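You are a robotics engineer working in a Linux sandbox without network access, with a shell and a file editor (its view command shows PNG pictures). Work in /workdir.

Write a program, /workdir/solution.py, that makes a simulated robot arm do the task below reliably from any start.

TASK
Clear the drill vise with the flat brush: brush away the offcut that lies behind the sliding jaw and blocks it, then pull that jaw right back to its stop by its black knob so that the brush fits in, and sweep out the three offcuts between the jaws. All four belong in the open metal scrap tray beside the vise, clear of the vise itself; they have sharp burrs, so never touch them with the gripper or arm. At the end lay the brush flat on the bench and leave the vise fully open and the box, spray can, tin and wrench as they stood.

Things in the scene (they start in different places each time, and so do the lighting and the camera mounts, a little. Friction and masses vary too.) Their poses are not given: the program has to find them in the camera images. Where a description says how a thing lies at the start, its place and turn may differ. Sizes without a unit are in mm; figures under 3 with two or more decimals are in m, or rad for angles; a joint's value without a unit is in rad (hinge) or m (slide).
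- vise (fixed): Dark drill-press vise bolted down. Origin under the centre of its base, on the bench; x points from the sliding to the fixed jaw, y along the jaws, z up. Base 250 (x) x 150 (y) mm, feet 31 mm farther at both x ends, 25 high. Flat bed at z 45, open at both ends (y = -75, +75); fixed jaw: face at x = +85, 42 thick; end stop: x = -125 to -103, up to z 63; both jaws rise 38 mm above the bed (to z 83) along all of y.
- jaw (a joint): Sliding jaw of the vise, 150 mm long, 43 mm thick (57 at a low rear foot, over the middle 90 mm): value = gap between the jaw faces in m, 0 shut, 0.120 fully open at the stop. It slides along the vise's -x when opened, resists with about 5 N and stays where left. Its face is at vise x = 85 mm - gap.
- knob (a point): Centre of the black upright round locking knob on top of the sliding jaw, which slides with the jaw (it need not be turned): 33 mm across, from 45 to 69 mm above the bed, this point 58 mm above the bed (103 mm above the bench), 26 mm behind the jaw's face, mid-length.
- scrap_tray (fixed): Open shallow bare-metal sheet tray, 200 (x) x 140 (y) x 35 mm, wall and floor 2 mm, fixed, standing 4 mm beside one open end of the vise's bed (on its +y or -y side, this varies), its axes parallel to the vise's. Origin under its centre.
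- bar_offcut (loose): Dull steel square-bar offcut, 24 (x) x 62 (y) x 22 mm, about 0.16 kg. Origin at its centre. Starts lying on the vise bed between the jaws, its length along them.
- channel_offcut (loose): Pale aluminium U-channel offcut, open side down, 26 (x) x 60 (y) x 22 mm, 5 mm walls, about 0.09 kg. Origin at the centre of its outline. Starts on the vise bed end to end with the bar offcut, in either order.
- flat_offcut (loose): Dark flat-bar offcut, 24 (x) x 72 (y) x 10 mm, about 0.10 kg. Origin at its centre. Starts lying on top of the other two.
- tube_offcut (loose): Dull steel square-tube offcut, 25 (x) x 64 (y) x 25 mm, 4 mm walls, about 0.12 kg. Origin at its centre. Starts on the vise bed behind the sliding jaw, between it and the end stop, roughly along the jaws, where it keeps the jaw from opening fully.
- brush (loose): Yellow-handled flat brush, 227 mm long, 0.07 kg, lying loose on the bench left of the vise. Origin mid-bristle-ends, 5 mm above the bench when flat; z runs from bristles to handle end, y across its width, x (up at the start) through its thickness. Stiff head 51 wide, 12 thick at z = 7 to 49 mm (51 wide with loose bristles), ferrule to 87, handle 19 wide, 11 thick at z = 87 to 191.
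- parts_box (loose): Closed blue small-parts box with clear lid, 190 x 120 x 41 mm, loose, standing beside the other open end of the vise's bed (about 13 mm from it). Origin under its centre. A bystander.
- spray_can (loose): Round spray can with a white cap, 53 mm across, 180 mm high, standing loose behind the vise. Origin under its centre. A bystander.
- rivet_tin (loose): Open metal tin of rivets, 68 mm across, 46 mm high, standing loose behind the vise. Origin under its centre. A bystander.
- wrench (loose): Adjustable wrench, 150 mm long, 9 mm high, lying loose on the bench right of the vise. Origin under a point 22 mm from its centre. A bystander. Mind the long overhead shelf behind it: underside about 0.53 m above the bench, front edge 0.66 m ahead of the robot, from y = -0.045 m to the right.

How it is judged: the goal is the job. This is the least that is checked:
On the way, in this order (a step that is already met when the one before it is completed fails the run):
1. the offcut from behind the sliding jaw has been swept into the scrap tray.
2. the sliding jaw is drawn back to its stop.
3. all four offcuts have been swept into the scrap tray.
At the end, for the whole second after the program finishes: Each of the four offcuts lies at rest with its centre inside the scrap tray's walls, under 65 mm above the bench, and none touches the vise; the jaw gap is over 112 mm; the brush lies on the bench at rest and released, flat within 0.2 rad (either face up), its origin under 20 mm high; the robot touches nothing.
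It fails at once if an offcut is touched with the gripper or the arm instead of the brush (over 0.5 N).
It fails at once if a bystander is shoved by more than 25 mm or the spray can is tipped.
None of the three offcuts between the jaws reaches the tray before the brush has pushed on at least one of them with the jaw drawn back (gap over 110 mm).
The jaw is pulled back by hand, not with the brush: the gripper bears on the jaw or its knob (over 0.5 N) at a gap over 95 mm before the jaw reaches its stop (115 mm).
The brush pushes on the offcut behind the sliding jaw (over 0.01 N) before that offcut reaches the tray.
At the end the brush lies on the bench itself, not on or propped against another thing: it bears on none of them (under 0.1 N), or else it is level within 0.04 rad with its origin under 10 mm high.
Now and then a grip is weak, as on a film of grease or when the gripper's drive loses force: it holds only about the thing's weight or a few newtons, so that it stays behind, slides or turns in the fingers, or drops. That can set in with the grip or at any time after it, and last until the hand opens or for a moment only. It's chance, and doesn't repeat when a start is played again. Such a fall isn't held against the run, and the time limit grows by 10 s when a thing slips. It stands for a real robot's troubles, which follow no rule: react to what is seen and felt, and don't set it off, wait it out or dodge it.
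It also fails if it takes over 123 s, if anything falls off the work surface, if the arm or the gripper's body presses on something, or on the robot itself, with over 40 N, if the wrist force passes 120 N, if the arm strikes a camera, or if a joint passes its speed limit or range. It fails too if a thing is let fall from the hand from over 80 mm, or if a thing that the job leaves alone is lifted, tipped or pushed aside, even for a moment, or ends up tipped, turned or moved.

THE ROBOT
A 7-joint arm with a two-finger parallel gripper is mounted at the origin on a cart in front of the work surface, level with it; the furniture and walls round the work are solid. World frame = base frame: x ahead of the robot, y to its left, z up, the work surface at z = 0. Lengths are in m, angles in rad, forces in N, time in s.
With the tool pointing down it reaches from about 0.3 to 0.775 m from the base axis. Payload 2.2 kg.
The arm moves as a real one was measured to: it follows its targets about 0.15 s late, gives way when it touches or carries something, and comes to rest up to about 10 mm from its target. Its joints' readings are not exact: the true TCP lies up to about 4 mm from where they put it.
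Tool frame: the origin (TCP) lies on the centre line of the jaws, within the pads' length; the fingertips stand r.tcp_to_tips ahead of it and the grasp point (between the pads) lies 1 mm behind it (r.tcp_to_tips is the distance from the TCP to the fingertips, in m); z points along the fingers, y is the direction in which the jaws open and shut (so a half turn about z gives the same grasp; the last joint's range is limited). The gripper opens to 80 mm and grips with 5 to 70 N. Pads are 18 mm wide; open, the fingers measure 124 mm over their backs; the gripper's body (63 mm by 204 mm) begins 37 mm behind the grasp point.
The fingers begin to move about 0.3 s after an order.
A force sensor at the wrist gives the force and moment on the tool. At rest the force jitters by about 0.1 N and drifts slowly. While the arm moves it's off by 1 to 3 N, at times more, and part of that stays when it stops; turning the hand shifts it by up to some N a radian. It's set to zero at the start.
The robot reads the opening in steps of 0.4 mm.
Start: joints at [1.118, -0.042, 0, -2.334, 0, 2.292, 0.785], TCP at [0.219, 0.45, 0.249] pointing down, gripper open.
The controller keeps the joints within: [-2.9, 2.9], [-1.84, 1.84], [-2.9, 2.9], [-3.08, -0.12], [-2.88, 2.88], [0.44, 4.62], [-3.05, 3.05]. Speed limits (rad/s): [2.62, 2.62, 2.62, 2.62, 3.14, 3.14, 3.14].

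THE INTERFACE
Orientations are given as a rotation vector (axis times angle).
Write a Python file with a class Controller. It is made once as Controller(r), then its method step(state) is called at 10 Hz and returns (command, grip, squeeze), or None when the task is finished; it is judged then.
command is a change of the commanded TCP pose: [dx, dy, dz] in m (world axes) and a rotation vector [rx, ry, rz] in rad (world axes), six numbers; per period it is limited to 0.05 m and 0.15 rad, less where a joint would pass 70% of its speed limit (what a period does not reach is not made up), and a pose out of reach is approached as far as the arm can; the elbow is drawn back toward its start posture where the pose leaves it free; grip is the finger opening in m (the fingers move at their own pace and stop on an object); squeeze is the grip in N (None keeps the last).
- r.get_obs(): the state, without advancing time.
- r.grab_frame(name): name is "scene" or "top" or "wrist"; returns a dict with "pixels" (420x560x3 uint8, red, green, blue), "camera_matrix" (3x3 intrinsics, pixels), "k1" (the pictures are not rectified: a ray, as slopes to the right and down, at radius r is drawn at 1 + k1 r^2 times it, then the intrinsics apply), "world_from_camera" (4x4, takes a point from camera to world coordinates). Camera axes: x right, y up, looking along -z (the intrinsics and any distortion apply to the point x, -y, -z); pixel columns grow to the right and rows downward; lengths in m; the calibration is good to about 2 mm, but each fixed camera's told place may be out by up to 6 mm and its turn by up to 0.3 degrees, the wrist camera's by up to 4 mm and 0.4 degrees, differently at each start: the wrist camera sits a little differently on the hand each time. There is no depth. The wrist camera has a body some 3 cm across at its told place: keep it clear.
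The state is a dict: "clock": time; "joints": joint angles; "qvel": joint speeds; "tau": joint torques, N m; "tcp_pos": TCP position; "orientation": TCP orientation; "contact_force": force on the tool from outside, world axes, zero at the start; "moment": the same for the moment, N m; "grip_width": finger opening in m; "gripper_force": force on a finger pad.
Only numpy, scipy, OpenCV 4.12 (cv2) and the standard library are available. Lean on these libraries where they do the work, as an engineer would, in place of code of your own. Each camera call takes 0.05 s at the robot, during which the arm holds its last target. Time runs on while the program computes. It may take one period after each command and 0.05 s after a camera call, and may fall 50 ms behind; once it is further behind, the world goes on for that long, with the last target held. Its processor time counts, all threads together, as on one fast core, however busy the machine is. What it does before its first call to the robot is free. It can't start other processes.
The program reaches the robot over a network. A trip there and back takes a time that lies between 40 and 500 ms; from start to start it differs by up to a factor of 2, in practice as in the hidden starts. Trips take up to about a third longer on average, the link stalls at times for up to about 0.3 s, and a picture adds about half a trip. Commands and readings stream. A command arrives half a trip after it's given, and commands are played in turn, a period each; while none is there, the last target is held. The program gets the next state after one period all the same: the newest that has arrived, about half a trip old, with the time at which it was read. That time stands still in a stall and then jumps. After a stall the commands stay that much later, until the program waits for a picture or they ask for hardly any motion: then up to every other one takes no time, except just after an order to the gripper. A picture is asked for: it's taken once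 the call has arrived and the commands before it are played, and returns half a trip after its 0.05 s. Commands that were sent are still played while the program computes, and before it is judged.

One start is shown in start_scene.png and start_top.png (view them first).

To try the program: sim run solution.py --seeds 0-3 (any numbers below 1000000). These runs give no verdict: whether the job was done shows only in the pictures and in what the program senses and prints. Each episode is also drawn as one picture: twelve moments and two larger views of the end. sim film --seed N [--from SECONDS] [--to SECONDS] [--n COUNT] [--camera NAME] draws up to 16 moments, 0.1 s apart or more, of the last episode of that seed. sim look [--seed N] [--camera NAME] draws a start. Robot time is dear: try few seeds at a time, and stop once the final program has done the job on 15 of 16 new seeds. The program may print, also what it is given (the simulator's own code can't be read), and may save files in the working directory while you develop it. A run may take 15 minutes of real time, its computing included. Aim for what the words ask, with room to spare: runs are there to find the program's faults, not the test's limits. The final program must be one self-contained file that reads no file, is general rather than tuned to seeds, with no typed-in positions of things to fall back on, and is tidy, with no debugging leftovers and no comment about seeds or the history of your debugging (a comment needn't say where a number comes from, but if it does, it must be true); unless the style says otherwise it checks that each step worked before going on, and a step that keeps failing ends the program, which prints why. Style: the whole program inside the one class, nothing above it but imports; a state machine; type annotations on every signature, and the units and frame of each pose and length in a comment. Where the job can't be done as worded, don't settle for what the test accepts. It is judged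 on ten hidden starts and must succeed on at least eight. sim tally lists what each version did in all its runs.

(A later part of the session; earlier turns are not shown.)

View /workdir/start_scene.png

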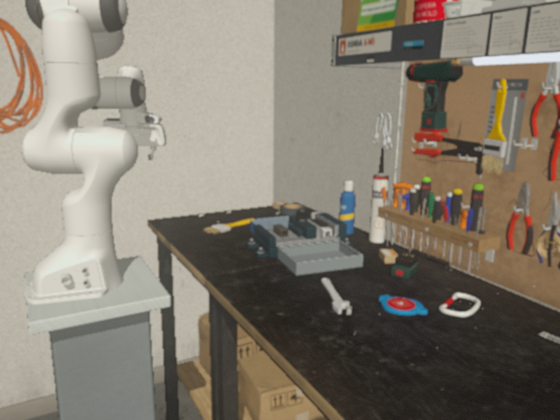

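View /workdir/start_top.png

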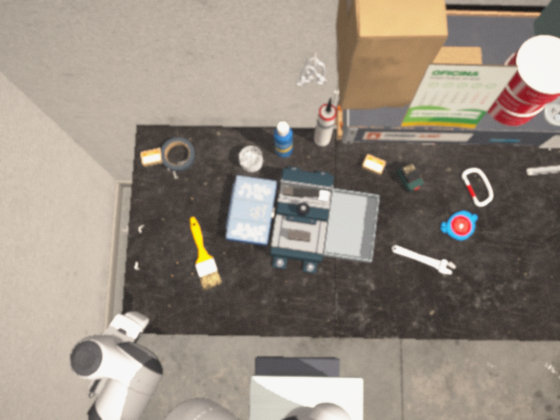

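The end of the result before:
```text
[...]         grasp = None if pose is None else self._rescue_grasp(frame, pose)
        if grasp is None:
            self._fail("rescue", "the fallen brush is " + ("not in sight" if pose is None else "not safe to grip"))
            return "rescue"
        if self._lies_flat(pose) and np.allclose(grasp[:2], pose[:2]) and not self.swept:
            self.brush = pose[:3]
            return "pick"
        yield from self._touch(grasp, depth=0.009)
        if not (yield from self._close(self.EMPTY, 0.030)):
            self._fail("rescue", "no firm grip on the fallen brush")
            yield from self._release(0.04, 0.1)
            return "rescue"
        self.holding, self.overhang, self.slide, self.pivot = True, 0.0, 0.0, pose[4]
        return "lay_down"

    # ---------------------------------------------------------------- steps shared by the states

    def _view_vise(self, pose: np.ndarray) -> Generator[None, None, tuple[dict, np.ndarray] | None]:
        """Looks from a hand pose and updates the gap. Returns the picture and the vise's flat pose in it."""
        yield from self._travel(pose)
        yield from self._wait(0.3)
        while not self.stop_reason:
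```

```bash
cd /workdir && wc -l solution.py && cat -n solution.py | sed -n 1,420p
```

```bash
cd /workdir && cat -n solution.py | sed -n '421,760p'
```

```bash
cd /workdir && cat -n solution.py | sed -n '761,1200p'
```

```text
847 solution.py
     1	from collections import Counter, deque
     2	from typing import Any, Callable, Generator
     3	
     4	import cv2
     5	import numpy as np
     6	from scipy.optimize import least_squares
     7	from scipy.spatial.transform import Rotation
     8	
     9	
    10	class Controller:
    11	    """Clears the drill vise with the flat brush.
    12	
    13	    State machine (each state is a generator that yields once a period and returns the next state):
    14	
    15	        survey -> pick -> carry -> sweep -> lay_down -> inspect -> open_jaw -> pick ... inspect -> end
    16	
    17	    A doubtful grip leads to lay_down and a new pick, a lost brush to rescue, and an offcut left
    18	    on the vise to another sweep. A step that keeps failing ends the program.
    19	
    20	    Lengths are in m, angles in rad, forces in N, times in s. Frames and poses:
    21	      world  the robot's base frame, bench at z = 0.
    22	      vise   origin under the vise's centre, x towards the fixed jaw, y along the jaws, z up.
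    23	      brush  origin in the handle at HOLD_AT, x towards the bristles, y across, z up when flat.
    24	      tool   origin at the TCP, z along the fingers, x towards the wrist camera.
    25	      flat pose  [x, y, yaw] of the vise or the brush, world frame.
    26	      full pose  [x, y, yaw, z, pitch] of the brush, world frame; pitch > 0 with the bristles down.
    27	      hand pose  [x, y, z, yaw, tilt] of the TCP, world frame. yaw is the heading of tool x and is
    28	                 not wrapped; tilt is 0 with the fingers down, pi/2 with tool x (the brush) down.
    29	    """
    30	
    31	    DT = 0.1                # s, control period
    32	    LAG = 0.45              # s, usual time from a command until its effect is read
    33	    LAST_TOUCH_UP = 84.0    # s, latest start of a repeat sweep that ends within the time limit
    34	    MAX_FAILURES = 6        # of any one step
    35	    GRIP = 70.0             # N, squeeze ordered
    36	    HALF_PALM = 0.104       # m, from the TCP to the ends of the gripper's body, along tool y
    37	    EMPTY = 0.008           # m, opening below which the fingers hold nothing
    38	    WEAK_GRIP = 40.0        # N, on a pad, below which the brush is not held well
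    39	
    40	    # Vise and tray: m, vise frame.
    41	    BED_Z, STOP_Z, JAW_Z, KNOB_Z, KNOB_TOP = 0.045, 0.063, 0.083, 0.103, 0.114
    42	    HALF_BED = 0.075        # y of the bed's open ends
    43	    FACE_X = 0.085          # face of the fixed jaw
    44	    STOP_X = -0.103         # face of the end stop
    45	    FULL_GAP = 0.120
    46	    JAW_FOOT = 0.057        # rear of the sliding jaw's foot, behind its face
    47	    KNOB_BACK = 0.026       # knob, behind the sliding jaw's face
    48	    TRAY_FAR_Y = 0.219      # |y| of the tray's outer wall
    49	
    50	    # Brush: m. OUTLINE is the yellow handle as [distance from the bristle ends, half width].
    51	    OUTLINE = ((0.087, 0.0268), (0.091, 0.0265), (0.105, 0.0155), (0.130, 0.0075), (0.150, 0.0100),
    52	               (0.168, 0.0120), (0.198, 0.0125), (0.226, 0.0062), (0.231, 0.0020))
    53	    HOLD_AT = 0.150         # from the bristle ends to the place gripped
    54	    BRUSH_Z = 0.006         # world z of the brush frame when it lies on the bench
    55	    TRAVEL_Z = 0.30         # world z of the TCP at which a hanging brush clears the knob
    56	
    57	    def __init__(self, r: Any) -> None:
    58	        self.r = r
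    59	        self.obs = r.get_obs()
    60	        self.cmd_pos = np.array(self.obs["tcp_pos"], float)             # commanded TCP, m, world
    61	        self.cmd_rot = Rotation.from_rotvec(self.obs["orientation"])    # and its orientation
    62	        self.goal = np.r_[self.cmd_pos, self.cmd_rot.as_euler("ZYX")[0], 0.0]   # hand pose wanted
    63	        self.bias = np.zeros(6)         # added to the goal against the arm's sag: m and rad, world
    64	        self.adapt = False              # whether this period's reading may update the bias
    65	        self.history: deque = deque(maxlen=10)      # (clock, goal position, cmd_pos, cmd_rot)
    66	        self.moved_at = 0.0             # s, clock when the last move was sent
    67	        self.opening = 0.08             # m, between the fingers
    68	
    69	        self.vise = np.zeros(3)         # flat pose
    70	        self.gap = 0.0                  # m, between the jaws
    71	        self.side = 1                   # sign of the tray's y, vise frame
    72	        self.can_x = 0.0                # m, vise x of the spray can's near side
    73	        self.steel_tint = 0.0           # tint above which a pixel on the bed or tray is steel
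    74	        self.lane = 0.0                 # m, vise x along which the next sweep runs
    75	        self.lean = 1                   # sign of the wrist's vise y from the brush in a sweep
    76	
    77	        self.brush = np.zeros(3)        # flat pose, as last seen on the bench
    78	        self.home: np.ndarray | None = None     # hand pose at which the brush is laid down
    79	        self.handle = self._handle_edges()
    80	        self.tool_from_camera = np.eye(4)       # wrist camera, m, tool frame
    81	        self.seat = np.zeros(3)         # firmly gripped brush: y and z in m, turn about z, tool frame
    82	        self.overhang = 0.0             # m, how far behind HOLD_AT the handle is to be gripped
    83	        self.slide = 0.0                # m, how far behind HOLD_AT the fingers are seen to be
    84	        self.pivot = 0.0                # rad, brush's turn in the fingers, bristles towards tool z
    85	        self.length = self.HOLD_AT      # m, from the TCP to the bristle ends
    86	        self.holding = False
    87	        self.swept = False              # a sweep has been made and not yet inspected
    88	
    89	        self.failures: Counter = Counter()
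    90	        self.stop_reason = ""
    91	        self.state = "survey"
    92	        self.routine = self._survey()
    93	
    94	    def step(self, state: dict) -> tuple[np.ndarray, float, float] | None:
    95	        self.obs = state
    96	        if self.holding and state["grip_width"] < self.EMPTY:
    97	            self._fail("hold", "the brush has left the fingers")
    98	            self._enter("rescue")
    99	        while self.state != "end":
   100	            try:
   101	                next(self.routine)
   102	                return self._servo(), self.opening, self.GRIP
   103	            except StopIteration as finished:
   104	                self._enter(finished.value)
   105	        print(f"Stopped: {self.stop_reason}" if self.stop_reason else "Done: the vise is clear and open.")
   106	        return None
   107	
   108	    def _enter(self, state: str) -> None:
   109	        """Switches state. Once it has given up, the program only puts the brush down."""
   110	        self.holding = self.holding and state != "rescue"
   111	        self.state = "end" if self.stop_reason and not self.holding else state
   112	        if self.state != "end":
   113	            self.routine = getattr(self, "_" + self.state)()
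   114	
   115	    def _fail(self, step: str, why: str) -> None:
   116	        print(f"{self.obs['clock']:.1f} s: {why}")
   117	        self.failures[step] += 1
   118	        if self.failures[step] >= self.MAX_FAILURES:
   119	            self.stop_reason = f"{why} (failure {self.failures[step]} of this step)"
   120	
   121	    # ---------------------------------------------------------------- states
   122	
   123	    def _survey(self) -> Generator[None, None, str]:
   124	        """Finds the vise, the tray and the brush from above, then measures the vise close up."""
   125	        top = self._grab("top")
   126	        vise, brush = self._find_vise(top), self._find_brush(top, self.BRUSH_Z)
   127	        if vise is None or brush is None:
   128	            self._fail("survey", f"the {'vise' if vise is None else 'brush'} is not in the top picture")
   129	            return "survey"
   130	        self.vise, self.brush = vise, brush
   131	        self.side = self._tray_side(top)
   132	        self.can_x = self._can_front(top)
   133	        view = yield from self._view_vise(self._inspection_pose())
   134	        if view is None:
   135	            return "end"
   136	        frame, self.vise = view
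   137	        tray = self._plan_view(frame, self.vise, np.arange(-0.097, 0.097, 0.001),
   138	                               self.side * np.arange(0.085, self.TRAY_FAR_Y - 0.003, 0.001), 0.035)
   139	        self.steel_tint = float(np.percentile(self._tint(tray), 92)) + 0.10
   140	        self.lane = sum(self._bay()) / 2
   141	        return "pick"
   142	
   143	    def _pick(self) -> Generator[None, None, str]:
   144	        """Grips the handle from straight above, fingertips on the bench, and lifts it a little."""
   145	        self.opening = 0.05
   146	        if not (yield from self._view_brush()):
   147	            self._fail("pick", "the brush does not lie flat where it was expected")
   148	            return "rescue" if self.home is not None else "survey"
   149	        # Where the hand would pass close by the spray can, a longer brush carries it over the can's top.
   150	        self.overhang = 0.027 if self.lane + self.HALF_PALM + 0.016 > self.can_x else 0.0
   151	        grasp = np.r_[self._place(self.brush, np.array([-self.overhang, 0, self.r.tcp_to_tips])),
   152	                      self._hand_yaw(self.brush), 0.0]
   153	        floor = yield from self._touch(grasp)
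   154	        if floor is None:
   155	            self._fail("pick", "the fingertips did not reach the bench beside the brush")
   156	            yield from self._move(self._raised(self.goal, 0.1))
   157	            return "pick"
   158	        grasp[2] = floor
   159	        if self.home is None:
   160	            self.home = grasp
   161	        while not ((yield from self._close(0.012, 0.026)) and self._note_seat()):
   162	            self._fail("hold", "no firm grip on the brush")
   163	            if self.stop_reason or self.obs["grip_width"] < self.EMPTY:
   164	                yield from self._release(0.05, 0.1)
   165	                return "pick"
   166	            yield from self._release(0.035, 0.0)
   167	        yield from self._move(self._raised(grasp, 0.06))
   168	        if self._grip_is_sound(0.15):
   169	            self.holding = True
   170	            return "carry"
   171	        self._fail("hold", "the brush slipped as it was lifted")
   172	        if self.obs["grip_width"] > self.EMPTY:
   173	            yield from self._touch(grasp)
   174	        yield from self._release(0.05, 0.06)
   175	        return "pick"
   176	
   177	    def _carry(self) -> Generator[None, None, str]:
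   178	        """Stands the brush upright and gauges its length by touching the top of the sliding jaw."""
   179	        self.lean = self._choose_lean()
   180	        self.length = self.HOLD_AT + self.slide - 0.006
   181	        x, y = self.FACE_X - self.gap - 0.028, -self.side * 0.05        # m, vise frame
   182	        yield from self._travel(self._tip_pose(x, y, self.JAW_Z + 0.055))
   183	        sound = self._grip_is_sound(0.8)
   184	        if sound:
   185	            yield from self._arrive()
   186	            slide, pivot = self.slide, self.pivot
   187	            self.length = self.HOLD_AT + slide - 0.006
   188	            contact = yield from self._touch(self._tip_pose(x, y, self.JAW_Z))
   189	            if contact is not None:
   190	                self.length = contact - self.JAW_Z
   191	            yield from self._move(self._tip_pose(x, y, self.JAW_Z + 0.02))
   192	            sound = (self._grip_is_sound(0.8) and contact is not None
   193	                     and abs(self.slide - slide) < 0.002 and abs(self.pivot - pivot) < 0.1)
   194	        if sound:
   195	            return "sweep"
   196	        self._fail("hold", "the brush is not held firmly enough to sweep")
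   197	        return "lay_down" if self.obs["grip_width"] > self.EMPTY else "rescue"
   198	
   199	    def _sweep(self) -> Generator[None, None, str]:
   200	        """Lowers the brush beyond the far end of the bed and pushes along it, well into the tray."""
   201	        s, lane = self.side, self.lane
   202	        rear, front = self._bay()
   203	        entry = float(np.clip(lane, rear + 0.040, front - 0.040))       # m, vise x, clear of the jaws' ends
   204	        start = -s * (self.HALF_BED + 0.023)                            # m, vise y, over the parts box
   205	        yield from self._move(self._tip_pose(entry, start, self.JAW_Z + 0.02))
   206	        yield from self._move(self._tip_pose(entry, start, self.BED_Z + 0.022))
   207	        clear = yield from self._creep([self._tip_pose(entry, start, self.BED_Z + 0.009)], 0.03, 6.0)
   208	        if clear and (yield from self._settle(0.003)):
   209	            self.swept = True
   210	            del self.failures["hold"], self.failures["rescue"]
   211	            clear = yield from self._creep([self._tip_pose(entry, -s * 0.07, self.BED_Z + 0.008),
   212	                                            self._tip_pose(lane, -s * 0.04, self.BED_Z + 0.004),
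   213	                                            self._tip_pose(lane, s * 0.07, self.BED_Z + 0.003),
   214	                                            self._tip_pose(lane, s * 0.13, self.BED_Z + 0.002)], 0.075, 9.0)
   215	        if not (clear and self.swept):
   216	            self._fail("sweep", "the brush's way along the bed was blocked")
   217	        yield from self._wait(0.2)
   218	        return "lay_down"
   219	
   220	    def _lay_down(self) -> Generator[None, None, str]:
   221	        """Puts the brush back where it was found, lets go and checks that it lies flat."""
   222	        yield from self._travel(self._raised(self.home, 0.22))
   223	        if not self._track_brush():
   224	            self.pivot = 1.3
   225	        yield from self._arrive()
   226	        ahead = np.array([np.cos(self.home[3]), np.sin(self.home[3]), 0, 0, 0])
   227	        rest, length = self.home - self.slide * ahead, self.HOLD_AT + self.slide
   228	        if self.pivot > 0.2:
   229	            # A drooping brush lands on its bristles and is swung down about them.
   230	            arc = [self._raised(rest + length * (1 - np.cos(a)) * ahead, length * np.sin(a))
   231	                   for a in np.linspace(self.pivot, 0.15, 5)]
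   232	            yield from self._move(self._raised(arc[0], 0.02))
   233	            yield from self._move(*arc, speed=0.14)
   234	        if (yield from self._touch(rest)) is None and self.obs["tcp_pos"][2] > rest[2] + 0.03:
   235	            self._fail("lay", "the hand was blocked on its way down to the bench")
   236	            return "end" if self.stop_reason else "lay_down"
   237	        yield from self._release(0.05, 0.1)
   238	        self.brush = self.home[[0, 1, 3]]
   239	        flat = yield from self._view_brush()
   240	        turn = (self.brush[2] - self.home[3] + np.pi) % (2 * np.pi) - np.pi
   241	        if not flat or np.linalg.norm(self.brush[:2] - self.home[:2]) > 0.03 or abs(turn) > 0.2:
   242	            self._fail("lay", "the brush does not lie flat in its place")
   243	            return "rescue"
   244	        return "inspect" if self.swept else "pick"
   245	
   246	    def _inspect(self) -> Generator[None, None, str]:
   247	        """Checks that the swept bay is empty and that nothing hangs between the bed and the tray."""
   248	        self.opening, self.swept = 0.08, False
   249	        view = yield from self._view_vise(self._inspection_pose())
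   250	        if view is None:
   251	            return "end"
   252	        on_bed, on_edge = self._left_on_bed(*view), self._left_on_edge(*view)
   253	        if on_bed is not None or on_edge is not None:
   254	            why = f"an offcut is still on the vise's {'edge' if on_bed is None else 'bed'}"
   255	            self._fail("sweep", why)
   256	            if on_bed is None and self.obs["clock"] > self.LAST_TOUCH_UP:
   257	                self.stop_reason = f"{why}, and there is no time for another sweep"
   258	            self._aim_at(on_edge if on_bed is None else on_bed)
   259	            return "pick"
   260	        if not self._steel_in_tray(*view):
   261	            self.stop_reason = "the swept bay is empty, but no offcut is seen in the tray"
   262	        return "end" if self.gap > self.FULL_GAP - 0.005 else "open_jaw"
   263	
   264	    def _open_jaw(self) -> Generator[None, None, str]:
   265	        """Takes the knob between the fingers, one of them behind it, and draws it to the stop."""
   266	        self.opening = 0.06
   267	        z = self.KNOB_Z + 0.002         # m, TCP, vise frame
   268	        knob = self._at(self.FACE_X - self.gap - self.KNOB_BACK, 0, z, np.pi / 2)
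   269	        stop = self.FACE_X - self.FULL_GAP - self.KNOB_BACK     # m, vise x of the knob, jaw fully open
   270	        yield from self._travel(self._raised(knob, 0.045))
   271	        yield from self._arrive()
   272	        if ((yield from self._creep([knob], 0.045, 7.0)) and (yield from self._settle(0.004))
   273	                and (yield from self._close(0.026, 0.042, 10.0))):
   274	            # The arm is springy: aiming past the stop holds the jaw against it with 10 to 20 N.
   275	            self.bias[:2] = 0
   276	            if (yield from self._creep([self._at(stop - 0.017, 0, z, np.pi / 2)], 0.07, 30.0, adapt=False)):
   277	                yield from self._wait(0.3)
   278	                self.goal = self._at(stop - 0.007, 0, z, np.pi / 2)
   279	        yield from self._release(0.08, 0.06)
   280	        view = yield from self._view_vise(self._at(0, -0.01, 0.25, np.pi / 2))
   281	        if view is None:
   282	            return "end"
   283	        if self.gap < self.FULL_GAP - 0.003:
   284	            self._fail("jaw", f"the jaw stands at a gap of {self.gap * 1000:.0f} mm")
   285	            return "open_jaw"
   286	        # This view is a quarter turn from the survey's, so the two fix the camera's mounting error.
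   287	        dx, dy = (self.vise - view[1])[:2]
   288	        self.vise = np.r_[view[1][:2] + [(dx - dy) / 2, (dx + dy) / 2], (self.vise[2] + view[1][2]) / 2]
   289	        self._aim_at(self.FACE_X)
   290	        self.failures.clear()
   291	        return "pick"
   292	
   293	    def _rescue(self) -> Generator[None, None, str]:
   294	        """Looks for a brush that has fallen, takes it up as it lies and brings it back to its place."""
   295	        self.opening = 0.04
   296	        yield from self._travel(np.r_[self.home[:2], self.TRAVEL_Z, self.home[3:]])
   297	        yield from self._arrive()
   298	        flat = self._find_brush(self._grab("wrist"), 0.03)
   299	        if flat is None:
   300	            flat = self._find_brush(self._grab("top"), 0.03)
   301	        pose = None if flat is None else np.r_[flat, 0.09, 0.0]
   302	        for _ in range(2):      # the second look is from closer and squarely above the handle
   303	            if pose is not None:
   304	                height = max(pose[3] + 0.14, 0.21 if self._to_vise(pose[:2])[0] > 0.03 else 0.15)
   305	                yield from self._travel(np.r_[pose[:2], height, self._hand_yaw(pose), 0.0])
   306	                yield from self._arrive()
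   307	                frame = self._grab("wrist")
   308	                pose = self._locate_brush(frame)
   309	        grasp = None if pose is None else self._rescue_grasp(frame, pose)
   310	        if grasp is None:
   311	            self._fail("rescue", "the fallen brush is " + ("not in sight" if pose is None else "not safe to grip"))
   312	            return "rescue"
   313	        if self._lies_flat(pose) and np.allclose(grasp[:2], pose[:2]) and not self.swept:
   314	            self.brush = pose[:3]
   315	            return "pick"
   316	        yield from self._touch(grasp, depth=0.009)
   317	        if not (yield from self._close(self.EMPTY, 0.030)):
   318	            self._fail("rescue", "no firm grip on the fallen brush")
   319	            yield from self._release(0.04, 0.1)
   320	            return "rescue"
   321	        self.holding, self.overhang, self.slide, self.pivot = True, 0.0, 0.0, pose[4]
   322	        return "lay_down"
   323	
   324	    # ---------------------------------------------------------------- steps shared by the states
   325	
   326	    def _view_vise(self, pose: np.ndarray) -> Generator[None, None, tuple[dict, np.ndarray] | None]:
   327	        """Looks from a hand pose and updates the gap. Returns the picture and the vise's flat pose in it."""
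   328	        yield from self._travel(pose)
   329	        yield from self._wait(0.3)
   330	        while not self.stop_reason:
   331	            frame = self._grab("wrist")
   332	            fit, score = self._fit_vise(frame)
   333	            if score > 0.5 and np.linalg.norm(fit[:2] - self.vise[:2]) < 0.03:
   334	                self.gap = float(fit[3])
   335	                return frame, fit[:3]
   336	            self._fail("view", "the vise does not match the wrist picture")
   337	            yield from self._move(self._raised(self.goal, 0.02))
   338	        return None
   339	
   340	    def _view_brush(self) -> Generator[None, None, bool]:
   341	        """Looks from just above the brush's last pose and updates it, if the brush lies flat there."""
   342	        yield from self._travel(np.r_[self.brush[:2], 0.12, self._hand_yaw(self.brush), 0.0])
   343	        yield from self._wait(0.2)
   344	        pose = self._locate_brush(self._grab("wrist"))
   345	        if pose is None or not self._lies_flat(pose):
   346	            return False
   347	        self.brush = pose[:3]
   348	        yield from self._arrive()
   349	        return True
   350	
   351	    def _close(self, narrowest: float, widest: float, least: float = WEAK_GRIP) -> Generator[None, None, bool]:
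   352	        """Shuts the fingers. True once they squeeze with `least` N on a thing of the expected width (m)."""
   353	        self.opening = 0.0
   354	        yield from self._wait(0.5)
   355	        for _ in range(14):
   356	            if narrowest < self.obs["grip_width"] < widest and self.obs["gripper_force"] > least:
   357	                return True
   358	            yield
   359	        return False
   360	
   361	    def _release(self, opening: float, rise: float) -> Generator[None, None, None]:
   362	        """Opens the fingers to `opening` (m), then raises the hand by `rise` (m)."""
   363	        self.opening, self.holding = opening, False
   364	        yield from self._wait(0.7)
   365	        yield from self._move(self._raised(self.goal, rise))
   366	
   367	    def _grip_is_sound(self, most_pivot: float) -> bool:
   368	        """Whether the brush is seen in the hand, hardly slid, turned under `most_pivot` and squeezed."""
   369	        return (self._track_brush() and -0.008 < self.slide - self.overhang < 0.015 and -0.15 < self.pivot < most_pivot
   370	                and self.obs["gripper_force"] > self.WEAK_GRIP)
   371	
   372	    # ---------------------------------------------------------------- geometry
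   373	
   374	    @staticmethod
   375	    def _rotation(pose: np.ndarray) -> Rotation:
   376	        """Tool orientation (world frame) of a hand pose."""
   377	        return Rotation.from_euler("ZYX", [pose[3], pose[4], np.pi])
   378	
   379	    @staticmethod
   380	    def _raised(pose: np.ndarray, rise: float) -> np.ndarray:
   381	        """The hand pose `rise` (m) higher."""
   382	        return pose + [0, 0, rise, 0, 0]
   383	
   384	    @staticmethod
   385	    def _place(flat: np.ndarray, points: np.ndarray) -> np.ndarray:
   386	        """Takes points (m) from the frame with this flat pose to the world frame."""
   387	        c, s = np.cos(flat[2]), np.sin(flat[2])
   388	        return points @ np.array([[c, s, 0], [-s, c, 0], [0, 0, 1]]) + [flat[0], flat[1], 0]
   389	
   390	    def _to_vise(self, xy: np.ndarray) -> np.ndarray:
   391	        """Takes [x, y] (m) from the world frame to the vise frame."""
   392	        c, s = np.cos(self.vise[2]), np.sin(self.vise[2])
   393	        return (xy - self.vise[:2]) @ np.array([[c, -s], [s, c]])
   394	
   395	    def _at(self, x: float, y: float, z: float, yaw: float, tilt: float = 0.0) -> np.ndarray:
   396	        """Hand pose from a TCP position (m) and a yaw in the vise frame."""
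   397	        return np.r_[self._place(self.vise, np.array([x, y, z])), self.vise[2] + yaw, tilt]
   398	
   399	    def _tip_pose(self, x: float, y: float, z: float) -> np.ndarray:
   400	        """Hand pose that holds the brush upright, square to the jaws, its tip at x, y, z (m, vise frame)."""
   401	        return self._at(x, y, z + self.length, self.lean * np.pi / 2, np.pi / 2 - self.pivot)
   402	
   403	    def _inspection_pose(self) -> np.ndarray:
   404	        """Hand pose with the camera over the slot between bed and tray; near the shelf the wrist leans back."""
   405	        back = float(np.clip((self.vise[0] - 0.53) / 0.07, 0, 1))
   406	        return self._at(0.015 - 0.027 * back, self.side * (self.HALF_BED + 0.002) - 0.016, 0.28, np.pi, 0.15 * back)
   407	
   408	    def _bay(self) -> tuple[float, float]:
   409	        """Vise x (m) of the walls of the bay to clear: behind the sliding jaw until that is drawn back."""
   410	        face = self.FACE_X - self.gap
   411	        return (face, self.FACE_X) if self.gap > self.FULL_GAP - 0.005 else (self.STOP_X, face - self.JAW_FOOT)
   412	
   413	    def _aim_at(self, x: float) -> None:
   414	        """Sets the lane as near to vise x (m) as the walls of the bay allow."""
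   415	        rear, front = self._bay()
   416	        self.lane = float(np.clip(x, rear + 0.033, front - 0.033))
   417	
   418	    @staticmethod
   419	    def _hand_yaw(brush: np.ndarray) -> float:
   420	        """Yaw that turns the camera's side to the bristles, as nearly as the last joint's range allows."""
```

```text
   421	        middle = np.arctan2(brush[1], brush[0]) + np.pi / 4
   422	        return float(middle + np.clip((brush[2] - middle + np.pi) % (2 * np.pi) - np.pi, -2.9, 2.9))
   423	
   424	    def _choose_lean(self) -> int:
   425	        """Has the wrist left of the brush, the shorter turn, unless that stretches the arm too far."""
   426	        shoulder = np.r_[self._to_vise(np.zeros(2)), 0.333]     # m, vise frame
   427	        stretch = {}                                            # m, shoulder to wrist
   428	        for lean in (1, -1):
   429	            y = lean * (0.21 + (0.13 if lean == self.side else 0.10))
   430	            dx, dy, dz = np.array([max(self.lane, 0.02), y, 0.2]) - shoulder
   431	            stretch[lean] = np.hypot(np.hypot(dx, dz) - 0.088, dy)
   432	        return 1 if stretch[1] < max(0.675, stretch[-1]) else -1
   433	
   434	    def _rescue_grasp(self, frame: dict, pose: np.ndarray) -> np.ndarray | None:
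   435	        """Hand pose on the handle of a brush at this full pose that keeps clear of the vise, the can and the offcuts."""
   436	        knob = np.array([self.FACE_X - self.gap - self.KNOB_BACK, 0])       # m, vise frame
   437	        palm = np.stack(np.meshgrid(np.linspace(-0.035, 0.035, 5), np.linspace(-1, 1, 15) * self.HALF_PALM, 0), -1)
   438	        fingers = np.stack(np.meshgrid(np.linspace(-0.012, 0.012, 7),
   439	                                       np.outer([-1, 1], np.linspace(0.017, 0.042, 7)), 0), -1)
   440	        tint = self._tint(frame["pixels"])
   441	        for along in (0.0, -0.015, 0.015, -0.03):       # m, brush x
   442	            xy = self._place(pose, np.array([along * np.cos(pose[4]), 0, 0]))[:2]
   443	            z = max(pose[3] - along * np.sin(pose[4]) + 0.002, self.home[2])    # m, TCP, world
   444	            hand = np.r_[xy, self._hand_yaw(pose)]
   445	            under = self._to_vise(self._place(hand, palm).reshape(-1, 3)[:, :2])
   446	            tops = np.select([(under[:, 0] > 0.15) & (np.abs(under[:, 1]) < 0.15),
   447	                              np.linalg.norm(under - knob, axis=1) < 0.025,
   448	                              (np.abs(under) < [0.13, self.HALF_BED]).all(1)], [0.18, self.KNOB_TOP, self.JAW_Z])
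   449	            tips = self._place(hand, fingers).reshape(-1, 3) + [0, 0, z - self.r.tcp_to_tips]
   450	            x, y = self._to_vise(tips[:, :2]).T
   451	            among = (np.abs(x) < 0.1) & (self.side * y > -self.HALF_BED) & (self.side * y < self.TRAY_FAR_Y)
   452	            cols, rows = np.clip(self._project(frame, tips), 0, np.array(tint.shape[::-1]) - 1).astype(int).T
   453	            metal = (tint[rows, cols] > self.steel_tint) | (frame["pixels"][rows, cols].min(1) > 253)
   454	            if tops.max() < z + 0.034 and (z > self.JAW_Z + 0.008 or (among & metal).sum() < 3):
   455	                return np.r_[xy, z, hand[2], 0.0]
   456	        return None
   457	
   458	    # ---------------------------------------------------------------- motion
   459	
   460	    def _servo(self) -> np.ndarray:
   461	        """The period's command: the change that takes the commanded pose to the goal plus the bias."""
   462	        pos, rot, now = self.obs["tcp_pos"], Rotation.from_rotvec(self.obs["orientation"]), self.obs["clock"]
   463	        if self.adapt and np.abs(self.obs["qvel"]).max() < 0.4:
   464	            # The sag is taken against the earlier command that the arm is now following.
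   465	            _, _, sent_pos, sent_rot = min(
   466	                self.history, key=lambda h: np.linalg.norm(h[1] - pos) + 0.01 * abs(now - h[0] - self.LAG))
   467	            sag = np.r_[sent_pos - pos, (sent_rot * rot.inv()).as_rotvec()]
   468	            limit = np.repeat([0.016, 0.07], 3)
   469	            self.bias = np.clip(self.bias + 0.25 * (sag - self.bias), -limit, limit)
   470	        self.adapt = False
   471	        move = self.goal[:3] + self.bias[:3] - self.cmd_pos
   472	        turn = (Rotation.from_rotvec(self.bias[3:]) * self._rotation(self.goal) * self.cmd_rot.inv()).as_rotvec()
   473	        move *= min(1.0, 0.05 / (np.linalg.norm(move) + 1e-9))
   474	        turn *= min(1.0, 0.15 / (np.linalg.norm(turn) + 1e-9))
   475	        self.cmd_pos, self.cmd_rot = self.cmd_pos + move, Rotation.from_rotvec(turn) * self.cmd_rot
   476	        self.history.append((now, self.goal[:3].copy(), self.cmd_pos, self.cmd_rot))
   477	        return np.r_[move, turn]
   478	
   479	    def _error(self) -> tuple[float, float]:
   480	        """Distance (m) and angle (rad) from the TCP to the goal."""
   481	        turn = self._rotation(self.goal) * Rotation.from_rotvec(self.obs["orientation"]).inv()
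   482	        return float(np.linalg.norm(self.obs["tcp_pos"] - self.goal[:3])), float(turn.magnitude())
   483	
   484	    def _wait(self, seconds: float) -> Generator[None, None, None]:
   485	        for _ in range(round(seconds / self.DT)):
   486	            yield
   487	
   488	    def _samples(self, poses: list[np.ndarray], speed: float) -> np.ndarray:
   489	        """One hand pose a period from the goal through `poses`, at up to `speed` (m/s)."""
   490	        path = np.array([self.goal, *poses])
   491	        legs = np.diff(path, axis=0)
   492	        distance, angle = np.linalg.norm(legs[:, :3], axis=1), np.linalg.norm(legs[:, 3:], axis=1)
   493	        seconds = np.maximum.reduce([distance / speed, angle / 1.3, distance / 0.6 + angle / 1.65])
   494	        times = np.r_[0, np.cumsum(seconds + 1e-6)]
   495	        ticks = np.linspace(0, times[-1], int(times[-1] / self.DT) + 2)[1:]
   496	        return np.column_stack([np.interp(ticks, times, column) for column in path.T])
   497	
   498	    def _move(self, *poses: np.ndarray, speed: float = 0.25) -> Generator[None, None, None]:
   499	        """Moves through free space by way of hand poses, with the start, corners and end smoothed."""
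   500	        window = deque([self.goal] * 3, maxlen=3)
   501	        for pose in [*self._samples(list(poses), speed), poses[-1], poses[-1]]:
   502	            window.append(pose)
   503	            self.goal, self.moved_at = np.mean(window, axis=0), self.obs["clock"]
   504	            yield
   505	
   506	    def _gateway(self, upright: np.ndarray, other: np.ndarray) -> list[np.ndarray]:
   507	        """Hand poses, from `upright` on, by which the hand is untilted while it is well short of the shelf."""
   508	        near = np.r_[np.clip(upright[0], 0.48, 0.53), upright[1], self.TRAVEL_Z, upright[3], upright[4] - 0.15]
   509	        far = upright + 0.35 * (other - upright)
   510	        yaw = upright[3] + np.clip(far[3] - upright[3], -0.9, 0.9)
   511	        return [near, np.r_[0.50, max(far[1], 0.16), self.TRAVEL_Z, yaw, 0.4]]
   512	
   513	    def _travel(self, pose: np.ndarray) -> Generator[None, None, None]:
   514	        """Goes to a hand pose over the things on the bench."""
   515	        start, way = self.goal, []
   516	        if start[4] > 0.5:
   517	            way = [np.r_[start[:2], self.TRAVEL_Z - 0.02, start[3:]], *self._gateway(start, pose)]
   518	        elif np.linalg.norm(pose[:2] - start[:2]) > 0.04:
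   519	            if self.holding:
   520	                way = [np.r_[start[:2], self.TRAVEL_Z - 0.1, start[3:]]]
   521	            if pose[4] > 0.5:
   522	                way += self._gateway(pose, start)[::-1]
   523	            else:
   524	                for share in (0.25, 0.75):
   525	                    way.append(start + share * (pose - start))
   526	                    way[-1][2] = max(way[-1][2], self.TRAVEL_Z if self.holding else 0.18)
   527	        for _ in self._move(*way, pose, speed=0.36):
   528	            self.bias *= 0.8
   529	            yield
   530	
   531	    def _arrive(self) -> Generator[None, None, None]:
   532	        """Waits for the arm to stop, and makes up any motion that the joints' speed limits cut off."""
   533	        for _ in range(25):
   534	            if self.obs["clock"] - self.moved_at > self.LAG and np.abs(self.obs["qvel"]).max() < 0.2:
   535	                distance, angle = self._error()
   536	                if distance < 0.013 and angle < 0.065:
   537	                    return
   538	                if self.obs["clock"] - self.moved_at > 2 * self.LAG:
   539	                    self.cmd_pos = np.array(self.obs["tcp_pos"], float)
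   540	                    self.cmd_rot = Rotation.from_rotvec(self.obs["orientation"])
   541	                    self.moved_at = self.obs["clock"] + 0.2
   542	            yield
   543	
   544	    def _creep(self, poses: list[np.ndarray], speed: float, most: float,
   545	               adapt: bool = True) -> Generator[None, None, bool]:
   546	        """Follows hand poses closely at `speed` (m/s). Stops with False on a force over `most` (N)."""
   547	        free = np.array(self.obs["contact_force"])
   548	        for pose in self._samples(poses, speed):
   549	            if np.linalg.norm(self.obs["contact_force"] - free) > most:
   550	                self.goal = np.r_[self.obs["tcp_pos"], pose[3:]]
   551	                return False
   552	            self.goal, self.adapt = pose, adapt
   553	            yield
   554	        return True
   555	
   556	    def _settle(self, tolerance: float) -> Generator[None, None, bool]:
   557	        """Closes in to `tolerance` (m) from the goal. False if something is met or it stays far off."""
   558	        free = np.array(self.obs["contact_force"])
   559	        for _ in range(20):
   560	            distance, angle = self._error()
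   561	            if np.linalg.norm(self.obs["contact_force"] - free) > 6.0:
   562	                return False
   563	            if distance < tolerance and angle < 8 * tolerance:
   564	                break
   565	            self.adapt = True
   566	            yield
   567	        return self._error()[0] < 2 * tolerance
   568	
   569	    def _touch(self, pose: np.ndarray, depth: float = 0.018) -> Generator[None, None, float | None]:
   570	        """Sinks onto a hand pose, at most `depth` (m) past it, until the wrist feels support.
   571	
   572	        Returns the TCP's world z (m) at contact; None if there is none, or if it comes too early.
   573	        """
   574	        free = deque([self.obs["contact_force"][2]] * 3, maxlen=5)
   575	        yield from self._move(self._raised(pose, 0.022))
   576	        for _ in range(int((0.022 + depth) / 0.0025) + 7):
   577	            z, force = float(self.obs["tcp_pos"][2]), self.obs["contact_force"][2]
   578	            near = z < pose[2] + 0.009
   579	            if force - np.median(free) > (3.5 if near else 9.0):
   580	                self.goal[2] = z + 0.001
   581	                return z if near else None
   582	            if not near:
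   583	                free.append(force)
   584	            self.goal[2] = max(pose[2] - depth, self.goal[2] - 0.0025)
   585	            self.adapt = z > pose[2] + 0.003
   586	            yield
   587	        return None
   588	
   589	    # ---------------------------------------------------------------- pictures
   590	
   591	    def _grab(self, name: str) -> dict:
   592	        frame = self.r.grab_frame(name)
   593	        self.obs = self.r.get_obs()
   594	        return frame
   595	
   596	    @staticmethod
   597	    def _project(frame: dict, points: np.ndarray) -> np.ndarray:
   598	        """Pixel [column, row] of points (m), given in the frame that the camera's pose is given in."""
   599	        pose, matrix = frame["world_from_camera"], frame["camera_matrix"]
   600	        seen = (points - pose[:3, 3]) @ pose[:3, :3]
   601	        slope = seen[..., :2] * [1, -1] / np.maximum(-seen[..., 2:], 1e-3)
   602	        slope = slope * (1 + frame["k1"] * np.minimum((slope ** 2).sum(-1, keepdims=True), 4))
   603	        return slope * np.diag(matrix)[:2] + matrix[:2, 2]
   604	
   605	    def _plan_view(self, frame: dict, flat: np.ndarray, xs: np.ndarray, ys: np.ndarray, z: float) -> np.ndarray:
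   606	        """The picture on a level grid: rows xs, columns ys, height z (m, in the frame with this flat pose)."""
   607	        grid = np.stack(np.broadcast_arrays(xs[:, None], ys[None], z), -1)
   608	        pixels = self._project(frame, self._place(flat, grid)).astype(np.float32)
   609	        return cv2.remap(frame["pixels"], pixels, None, cv2.INTER_LINEAR)
   610	
   611	    @staticmethod
   612	    def _teal(pixels: np.ndarray) -> np.ndarray:
   613	        """0 to 1: the vise's paint."""
   614	        r, g, b = cv2.split(pixels.astype(np.float32) + 6)
   615	        return (np.clip((np.log(g / r) - 0.015) / 0.1, 0, 1) * np.clip((0.32 - np.log(b / g)) / 0.1, 0, 1)
   616	                * np.clip((190 - g) / 30, 0, 1))
   617	
   618	    @staticmethod
   619	    def _yellow(pixels: np.ndarray) -> np.ndarray:
   620	        """0 to 1: the brush's handle."""
   621	        r, g, b = cv2.split(pixels.astype(np.float32))
   622	        return np.clip(((np.minimum(r, g) - b) / np.maximum(r, 90) - 0.3) / 0.25, 0, 1)
   623	
   624	    @staticmethod
   625	    def _tint(pixels: np.ndarray) -> np.ndarray:
   626	        """Log of red over blue: higher on the steel offcuts than on the bed or tray, lit or shaded."""
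   627	        smooth = cv2.blur(pixels.astype(np.float32), (3, 3)) + 1
   628	        return np.log(smooth[..., 0] / smooth[..., 2])
   629	
   630	    @staticmethod
   631	    def _edge_points(segments: list, count: int) -> np.ndarray:
   632	        """Points on level segments (m) that have their shape to the left, and the same 1 mm outside."""
   633	        a, b = np.array(segments, float).transpose(1, 0, 2)
   634	        on = a[:, None] + np.linspace(0.1, 0.9, count)[:, None] * (b - a)[:, None]
   635	        right = np.cross(b - a, [0, 0, 1])
   636	        outside = on + 0.001 * (right / np.linalg.norm(right, axis=1, keepdims=True))[:, None]
   637	        return np.stack([on, outside]).reshape(2, -1, 3)
   638	
   639	    def _fit_edges(self, frame: dict, image: np.ndarray, model: Callable[[np.ndarray], np.ndarray],
   640	                   guess: np.ndarray, reaches: tuple[int, ...]) -> tuple[np.ndarray, float]:
   641	        """Fits a model's edge points to where `image` falls off, searching `reaches` pixels in turn.
   642	
   643	        Returns the model's parameters and the share of its visible points that lie on an edge.
   644	        """
   645	        for reach in reaches:
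   646	            on, outside = self._project(frame, model(guess))
   647	            normal = (outside - on) / (np.linalg.norm(outside - on, axis=1, keepdims=True) + 1e-9)
   648	            offsets = np.arange(-reach - 1, reach + 1.1, 0.5)
   649	            lines = (on[:, None] + offsets[:, None] * normal[:, None]).astype(np.float32)
   650	            profile = cv2.remap(image, lines, None, cv2.INTER_LINEAR, borderMode=cv2.BORDER_REPLICATE)
   651	            drop = cv2.blur(profile[:, :-4] - profile[:, 4:], (3, 1))
   652	            best = np.argmax(drop * (1 - 0.4 * np.abs(offsets[2:-2]) / reach), axis=1)
   653	            visible = ((on > 2) & (on < np.array(image.shape[::-1]) - 3)).all(1)
   654	            found = visible & (drop[np.arange(len(best)), best] > 0.25)
   655	            if found.sum() < 12:
   656	                return guess, 0.0
   657	            edge = on + offsets[2:-2][best, None] * normal
   658	
   659	            def misfit(p: np.ndarray) -> np.ndarray:
   660	                return ((self._project(frame, model(p)[0]) - edge) * normal).sum(1)[found]
   661	
   662	            fit = least_squares(misfit, guess, loss="soft_l1", f_scale=max(0.5, reach / 8),
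   663	                                x_scale="jac", max_nfev=15)
   664	            guess = fit.x
   665	        return guess, float((np.abs(fit.fun) < reach / 2).sum() / max(visible.sum(), 0.7 * len(visible)))
   666	
   667	    # ---------------------------------------------------------------- seeing the vise and the offcuts
   668	
   669	    def _find_vise(self, top: dict) -> np.ndarray | None:
   670	        """Rough flat pose of the vise, from the three painted bars: end stop, sliding jaw and fixed jaw."""
   671	        cell, half = 0.003, 55          # m, and cells from the template's centre to its edge
   672	        xs, ys = np.arange(0.2, 0.9, cell), np.arange(-0.3, 0.5, cell)      # m, world
   673	        teal = self._teal(self._plan_view(top, np.zeros(3), xs, ys, 0.07))
   674	        u, v = np.meshgrid(*[np.arange(-half, half + 1) * cell] * 2, indexing="ij")
   675	        best, pose = 0.2, None
   676	        for yaw in np.arange(-0.7, 0.7, 0.035):
   677	            x, y = u * np.cos(yaw) + v * np.sin(yaw), v * np.cos(yaw) - u * np.sin(yaw)
   678	            bars = (np.abs(x + 0.114) < 0.011) | (np.abs(x - 0.017) < 0.019) | (np.abs(x - 0.110) < 0.018)
   679	            shape = (bars & (np.abs(y) < self.HALF_BED)).astype(np.float32)
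   680	            _, score, _, (col, row) = cv2.minMaxLoc(cv2.matchTemplate(teal, shape, cv2.TM_CCOEFF) / shape.sum())
   681	            if score > best:
   682	                best, pose = score, np.array([xs[row + half], ys[col + half], yaw])
   683	        return pose
   684	
   685	    def _tray_side(self, top: dict) -> int:
   686	        """The tray is at the end of the bed that does not have the blue box."""
   687	        xs, ys = np.arange(-0.08, 0.08, 0.004), np.arange(0.1, 0.19, 0.004)     # m, vise frame
   688	        return max((1, -1), key=lambda s: self._tint(self._plan_view(top, self.vise, xs, s * ys, 0.04)).mean())
   689	
   690	    def _can_front(self, top: dict) -> float:
   691	        """Vise x (m) of the spray can's near side, from its white cap above its blue body."""
   692	        cell, radius = 0.002, 0.0265
   693	        xs, ys = np.arange(0.12, 0.42, cell), np.arange(-0.26, 0.26, cell)      # m, vise frame
   694	        plan = self._plan_view(top, self._fit_vise(top)[0][:3], xs, ys, 0.17)
   695	        u, v = np.meshgrid(*[np.arange(-16, 17) * cell] * 2, indexing="ij")
   696	        cap, body = np.hypot(u, v) < 0.014, (np.abs(np.hypot(u, v) - 0.025) < 0.007) & (u < 0.005)
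   697	        white = cv2.filter2D((plan.min(2) > 120).astype(np.float32), -1, cap / cap.sum())
   698	        blue = cv2.filter2D((self._tint(plan) < -0.5).astype(np.float32), -1, body / body.sum())
   699	        match = (white * blue).max(1)
   700	        return float(xs[match.argmax()] - radius if match.max() > 0.12 else xs[-1])
   701	
   702	    def _fit_vise(self, frame: dict) -> tuple[np.ndarray, float]:
   703	        """The vise's flat pose followed by the gap (m), from its painted edges, and the fit's score."""
   704	        paint = self.FACE_X - 0.009     # m, vise x where the sliding jaw's paint begins when it is shut
   705	        xs = np.arange(-0.09, 0.08, 0.001)
   706	        profile = self._teal(self._plan_view(frame, self.vise, xs, np.arange(-0.06, 0.06, 0.003), self.JAW_Z)).mean(1)
   707	        edge = np.correlate(profile, np.r_[np.full(24, 1 / 24), np.full(10, -1 / 10)])
   708	        gap = paint - xs[np.argmax(edge) + 24]
   709	
   710	        def rim(x0: float, x1: float, z: float) -> list:
   711	            corners = [(x0, -self.HALF_BED, z), (x1, -self.HALF_BED, z), (x1, self.HALF_BED, z), (x0, self.HALF_BED, z)]
   712	            return list(zip(corners, corners[1:] + corners[:1]))
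   713	
   714	        fixed = self._edge_points(rim(0.092, 0.127, self.JAW_Z) + rim(-0.125, self.STOP_X, self.STOP_Z)[::2]
   715	                                  + rim(-0.125, self.STOP_X, self.BED_Z)[1:2], 12)
   716	        sliding = self._edge_points(rim(paint - 0.034, paint, self.JAW_Z)[:3], 12)
   717	
   718	        def model(p: np.ndarray) -> np.ndarray:
   719	            return self._place(p, np.concatenate([fixed, sliding - [p[3], 0, 0]], axis=1))
   720	
   721	        return self._fit_edges(frame, self._teal(frame["pixels"]), model, np.r_[self.vise, gap], (22, 10, 5))
   722	
   723	    def _steel(self, plan: np.ndarray) -> np.ndarray:
   724	        """Mask of the steel offcuts in a plan view of the bed or the tray."""
   725	        mask = (self._tint(plan) > self.steel_tint).astype(np.uint8)
   726	        return cv2.morphologyEx(mask, cv2.MORPH_OPEN, np.ones((3, 3), np.uint8))
   727	
   728	    def _left_on_bed(self, frame: dict, vise: np.ndarray) -> float | None:
   729	        """Vise x (m) of what is left in the bay, or None if that is empty."""
   730	        rear, front = self._bay()
   731	        xs = np.arange(rear + 0.006, front - 0.002, 0.001)
   732	        plan = self._plan_view(frame, vise, xs, self.side * np.arange(-0.07, 0.072, 0.001), self.BED_Z)
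   733	        steel = self._steel(plan)
   734	        if steel.sum() > 150:
   735	            return float(xs[np.nonzero(steel)[0]].mean())
   736	        # The aluminium channel is a bright block of its own size that, unlike a glare, has sharp edges.
   737	        grey = cv2.morphologyEx(cv2.medianBlur(plan.min(2), 3), cv2.MORPH_OPEN, np.ones((13, 13), np.uint8),
   738	                                borderValue=0)
   739	        blocks = []
   740	        for level in range(254, 60, -4):
   741	            for outline in cv2.findContours((grey > level).astype(np.uint8), cv2.RETR_EXTERNAL,
   742	                                            cv2.CHAIN_APPROX_SIMPLE)[0]:
   743	                (_, row), size, _ = cv2.minAreaRect(outline)
   744	                width, length = sorted(size)        # mm
   745	                if 20 < width < 32 and 55 < length < 80 and cv2.contourArea(outline) > 0.85 * width * length:
   746	                    blocks.append(xs[int(row)])
   747	        return float(np.median(blocks)) if len(blocks) >= 3 else None
   748	
   749	    def _left_on_edge(self, frame: dict, vise: np.ndarray) -> float | None:
   750	        """Vise x (m) at which something covers the dark slot between the bed and the tray, or None."""
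   751	        xs, ys = np.arange(-0.096, 0.096, 0.001), np.arange(0.072, 0.085, 0.0005)       # m, vise frame
   752	        grey = self._plan_view(frame, vise, xs, self.side * ys, 0.04).mean(2) + 1
   753	        covered = grey[:, ys < 0.080].min(1) > 0.8 * grey[:, ys > 0.079].max(1)
   754	        return float(xs[covered].mean()) if covered.sum() >= 4 else None
   755	
   756	    def _steel_in_tray(self, frame: dict, vise: np.ndarray) -> bool:
   757	        """Whether steel is seen in the tray."""
   758	        xs, ys = np.arange(-0.096, 0.096, 0.001), np.arange(0.084, self.TRAY_FAR_Y - 0.004, 0.001)
   759	        return bool(self._steel(self._plan_view(frame, vise, xs, self.side * ys, 0.035)).sum() > 40)
   760
```

```text
   761	    # ---------------------------------------------------------------- seeing the brush
   762	
   763	    def _handle_edges(self) -> np.ndarray:
   764	        """Edge points of the yellow handle (m, brush frame); its edge at the ferrule is on the top face."""
   765	        half = [(self.HOLD_AT - s, width, 0.0) for s, width in self.OUTLINE]
   766	        ring = half + [(x, -y, z) for x, y, z in half[::-1]]
   767	        sides = self._edge_points(list(zip(ring, ring[1:])), 5)
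   768	        ferrule = self._edge_points([(ring[-1], ring[0])], 12) + [0, 0, 0.005]
   769	        return np.concatenate([sides, ferrule], axis=1)
   770	
   771	    def _find_brush(self, frame: dict, z: float) -> np.ndarray | None:
   772	        """Rough flat pose of the brush, taken to lie at world height z (m): the long yellow blob."""
   773	        cell = 0.002
   774	        xs, ys = np.arange(0.2, 0.8, cell), np.arange(-0.3, 0.65, cell)     # m, world
   775	        mask = (self._yellow(self._plan_view(frame, np.zeros(3), xs, ys, z)) > 0.6).astype(np.uint8)
   776	        count, labels, stats, _ = cv2.connectedComponentsWithStats(mask)
   777	        first, last = self.OUTLINE[0][0], self.OUTLINE[-1][0]
   778	        best, pose = 0.05, None
   779	        for label in np.flatnonzero(stats[1:, cv2.CC_STAT_AREA] > 200) + 1:
   780	            rows, cols = np.nonzero(labels == label)
   781	            points = np.c_[xs[rows], ys[cols]]
   782	            centre = points.mean(0)
   783	            axes = np.linalg.svd(points - centre, full_matrices=False)[2]
   784	            along, across = axes @ (points - centre).T
   785	            misfit = abs(np.ptp(along) - (last - first))
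   786	            if misfit < best:
   787	                head = np.sign(np.mean(along * across ** 2))        # towards the wide end
   788	                shift = (along.min() + along.max()) / 2 + head * ((first + last) / 2 - self.HOLD_AT)
   789	                best, pose = misfit, np.r_[centre + shift * axes[0], np.arctan2(*(head * axes[0])[::-1])]
   790	        return pose
   791	
   792	    def _locate_brush(self, frame: dict) -> np.ndarray | None:
   793	        """Full pose of the brush from a close wrist picture, whatever it lies on; None if it is not seen."""
   794	        image = self._yellow(frame["pixels"])
   795	
   796	        def model(p: np.ndarray) -> np.ndarray:
   797	            return self._place(p, self.handle @ Rotation.from_euler("y", p[4]).as_matrix().T + [0, 0, p[3]])
   798	
   799	        best, pose = 0.6, None
   800	        for z in (self.BRUSH_Z, 0.05, 0.09):        # m, world
   801	            flat = self._find_brush(frame, z)
   802	            for pitch in () if flat is None else (0.0, 0.4):
   803	                fit, score = self._fit_edges(frame, image, model, np.r_[flat, z, pitch], (30, 12, 5))
   804	                if score > best and -0.01 < fit[3] < 0.15 and abs(fit[4]) < 0.8:
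   805	                    best, pose = score, fit
   806	                if best > 0.88:
   807	                    return pose
   808	        return pose
   809	
   810	    @staticmethod
   811	    def _lies_flat(pose: np.ndarray) -> bool:
   812	        """Whether a full pose is that of a brush lying level on the bench."""
   813	        return bool(pose[3] < 0.021 and abs(pose[4]) < 0.08)
   814	
   815	    def _held_edges(self, slide: float, pivot: float, seat: np.ndarray) -> np.ndarray:
   816	        """Edge points (m, tool frame) of the part of the handle that sticks out ahead of the fingers."""
   817	        ahead = self.handle[0, :, 0] + self.overhang
   818	        edges = self.handle[:, (ahead > 0.012) & (ahead < 0.08)] * [1, -1, -1] + [slide, 0, 0]
   819	        return edges @ Rotation.from_euler("YZ", [-pivot, seat[2]]).as_matrix().T + [0, seat[0], seat[1]]
   820	
   821	    def _note_seat(self) -> bool:
   822	        """Records how the brush sits in the fingers while it lies flat. False if unseen or weakly held."""
   823	        frame = self._grab("wrist")
   824	        tool = np.eye(4)        # TCP, m, world
   825	        tool[:3, :3], tool[:3, 3] = Rotation.from_rotvec(self.obs["orientation"]).as_matrix(), self.obs["tcp_pos"]
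   826	        self.tool_from_camera = np.linalg.inv(tool) @ frame["world_from_camera"]
   827	        fit, score = self._fit_edges(dict(frame, world_from_camera=self.tool_from_camera),
   828	                                     self._yellow(frame["pixels"]), lambda p: self._held_edges(p[0], 0.0, p[1:]),
   829	                                     np.array([self.overhang, 0.002, 0.002, 0]), (45, 18, 9))
   830	        if score > 0.6:
   831	            self.slide, self.pivot, self.seat = float(fit[0]), 0.0, fit[1:]
   832	        return score > 0.6 and self.obs["gripper_force"] > self.WEAK_GRIP
   833	
   834	    def _track_brush(self) -> bool:
   835	        """Updates the slide and pivot of the brush in the fingers. False if it is not seen there."""
   836	        frame = dict(self._grab("wrist"), world_from_camera=self.tool_from_camera)
   837	        image = self._yellow(frame["pixels"])
   838	
   839	        def model(p: np.ndarray) -> np.ndarray:
   840	            return self._held_edges(p[0], p[1], np.array([p[2], self.seat[1], p[3]]))
   841	
   842	        for shift, pivot in ((0.0, self.pivot), (0.0, 0.4), (0.0, 0.8), (0.03, 0.8), (-0.02, 0.0), (0.0, -0.3)):
   843	            fit, score = self._fit_edges(frame, image, model, np.r_[self.slide + shift, pivot, self.seat[::2]], (45, 18, 9))
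   844	            if score > 0.65:
   845	                self.slide, self.pivot = float(fit[0]), float(fit[1])
   846	                return True
   847	        return False
```

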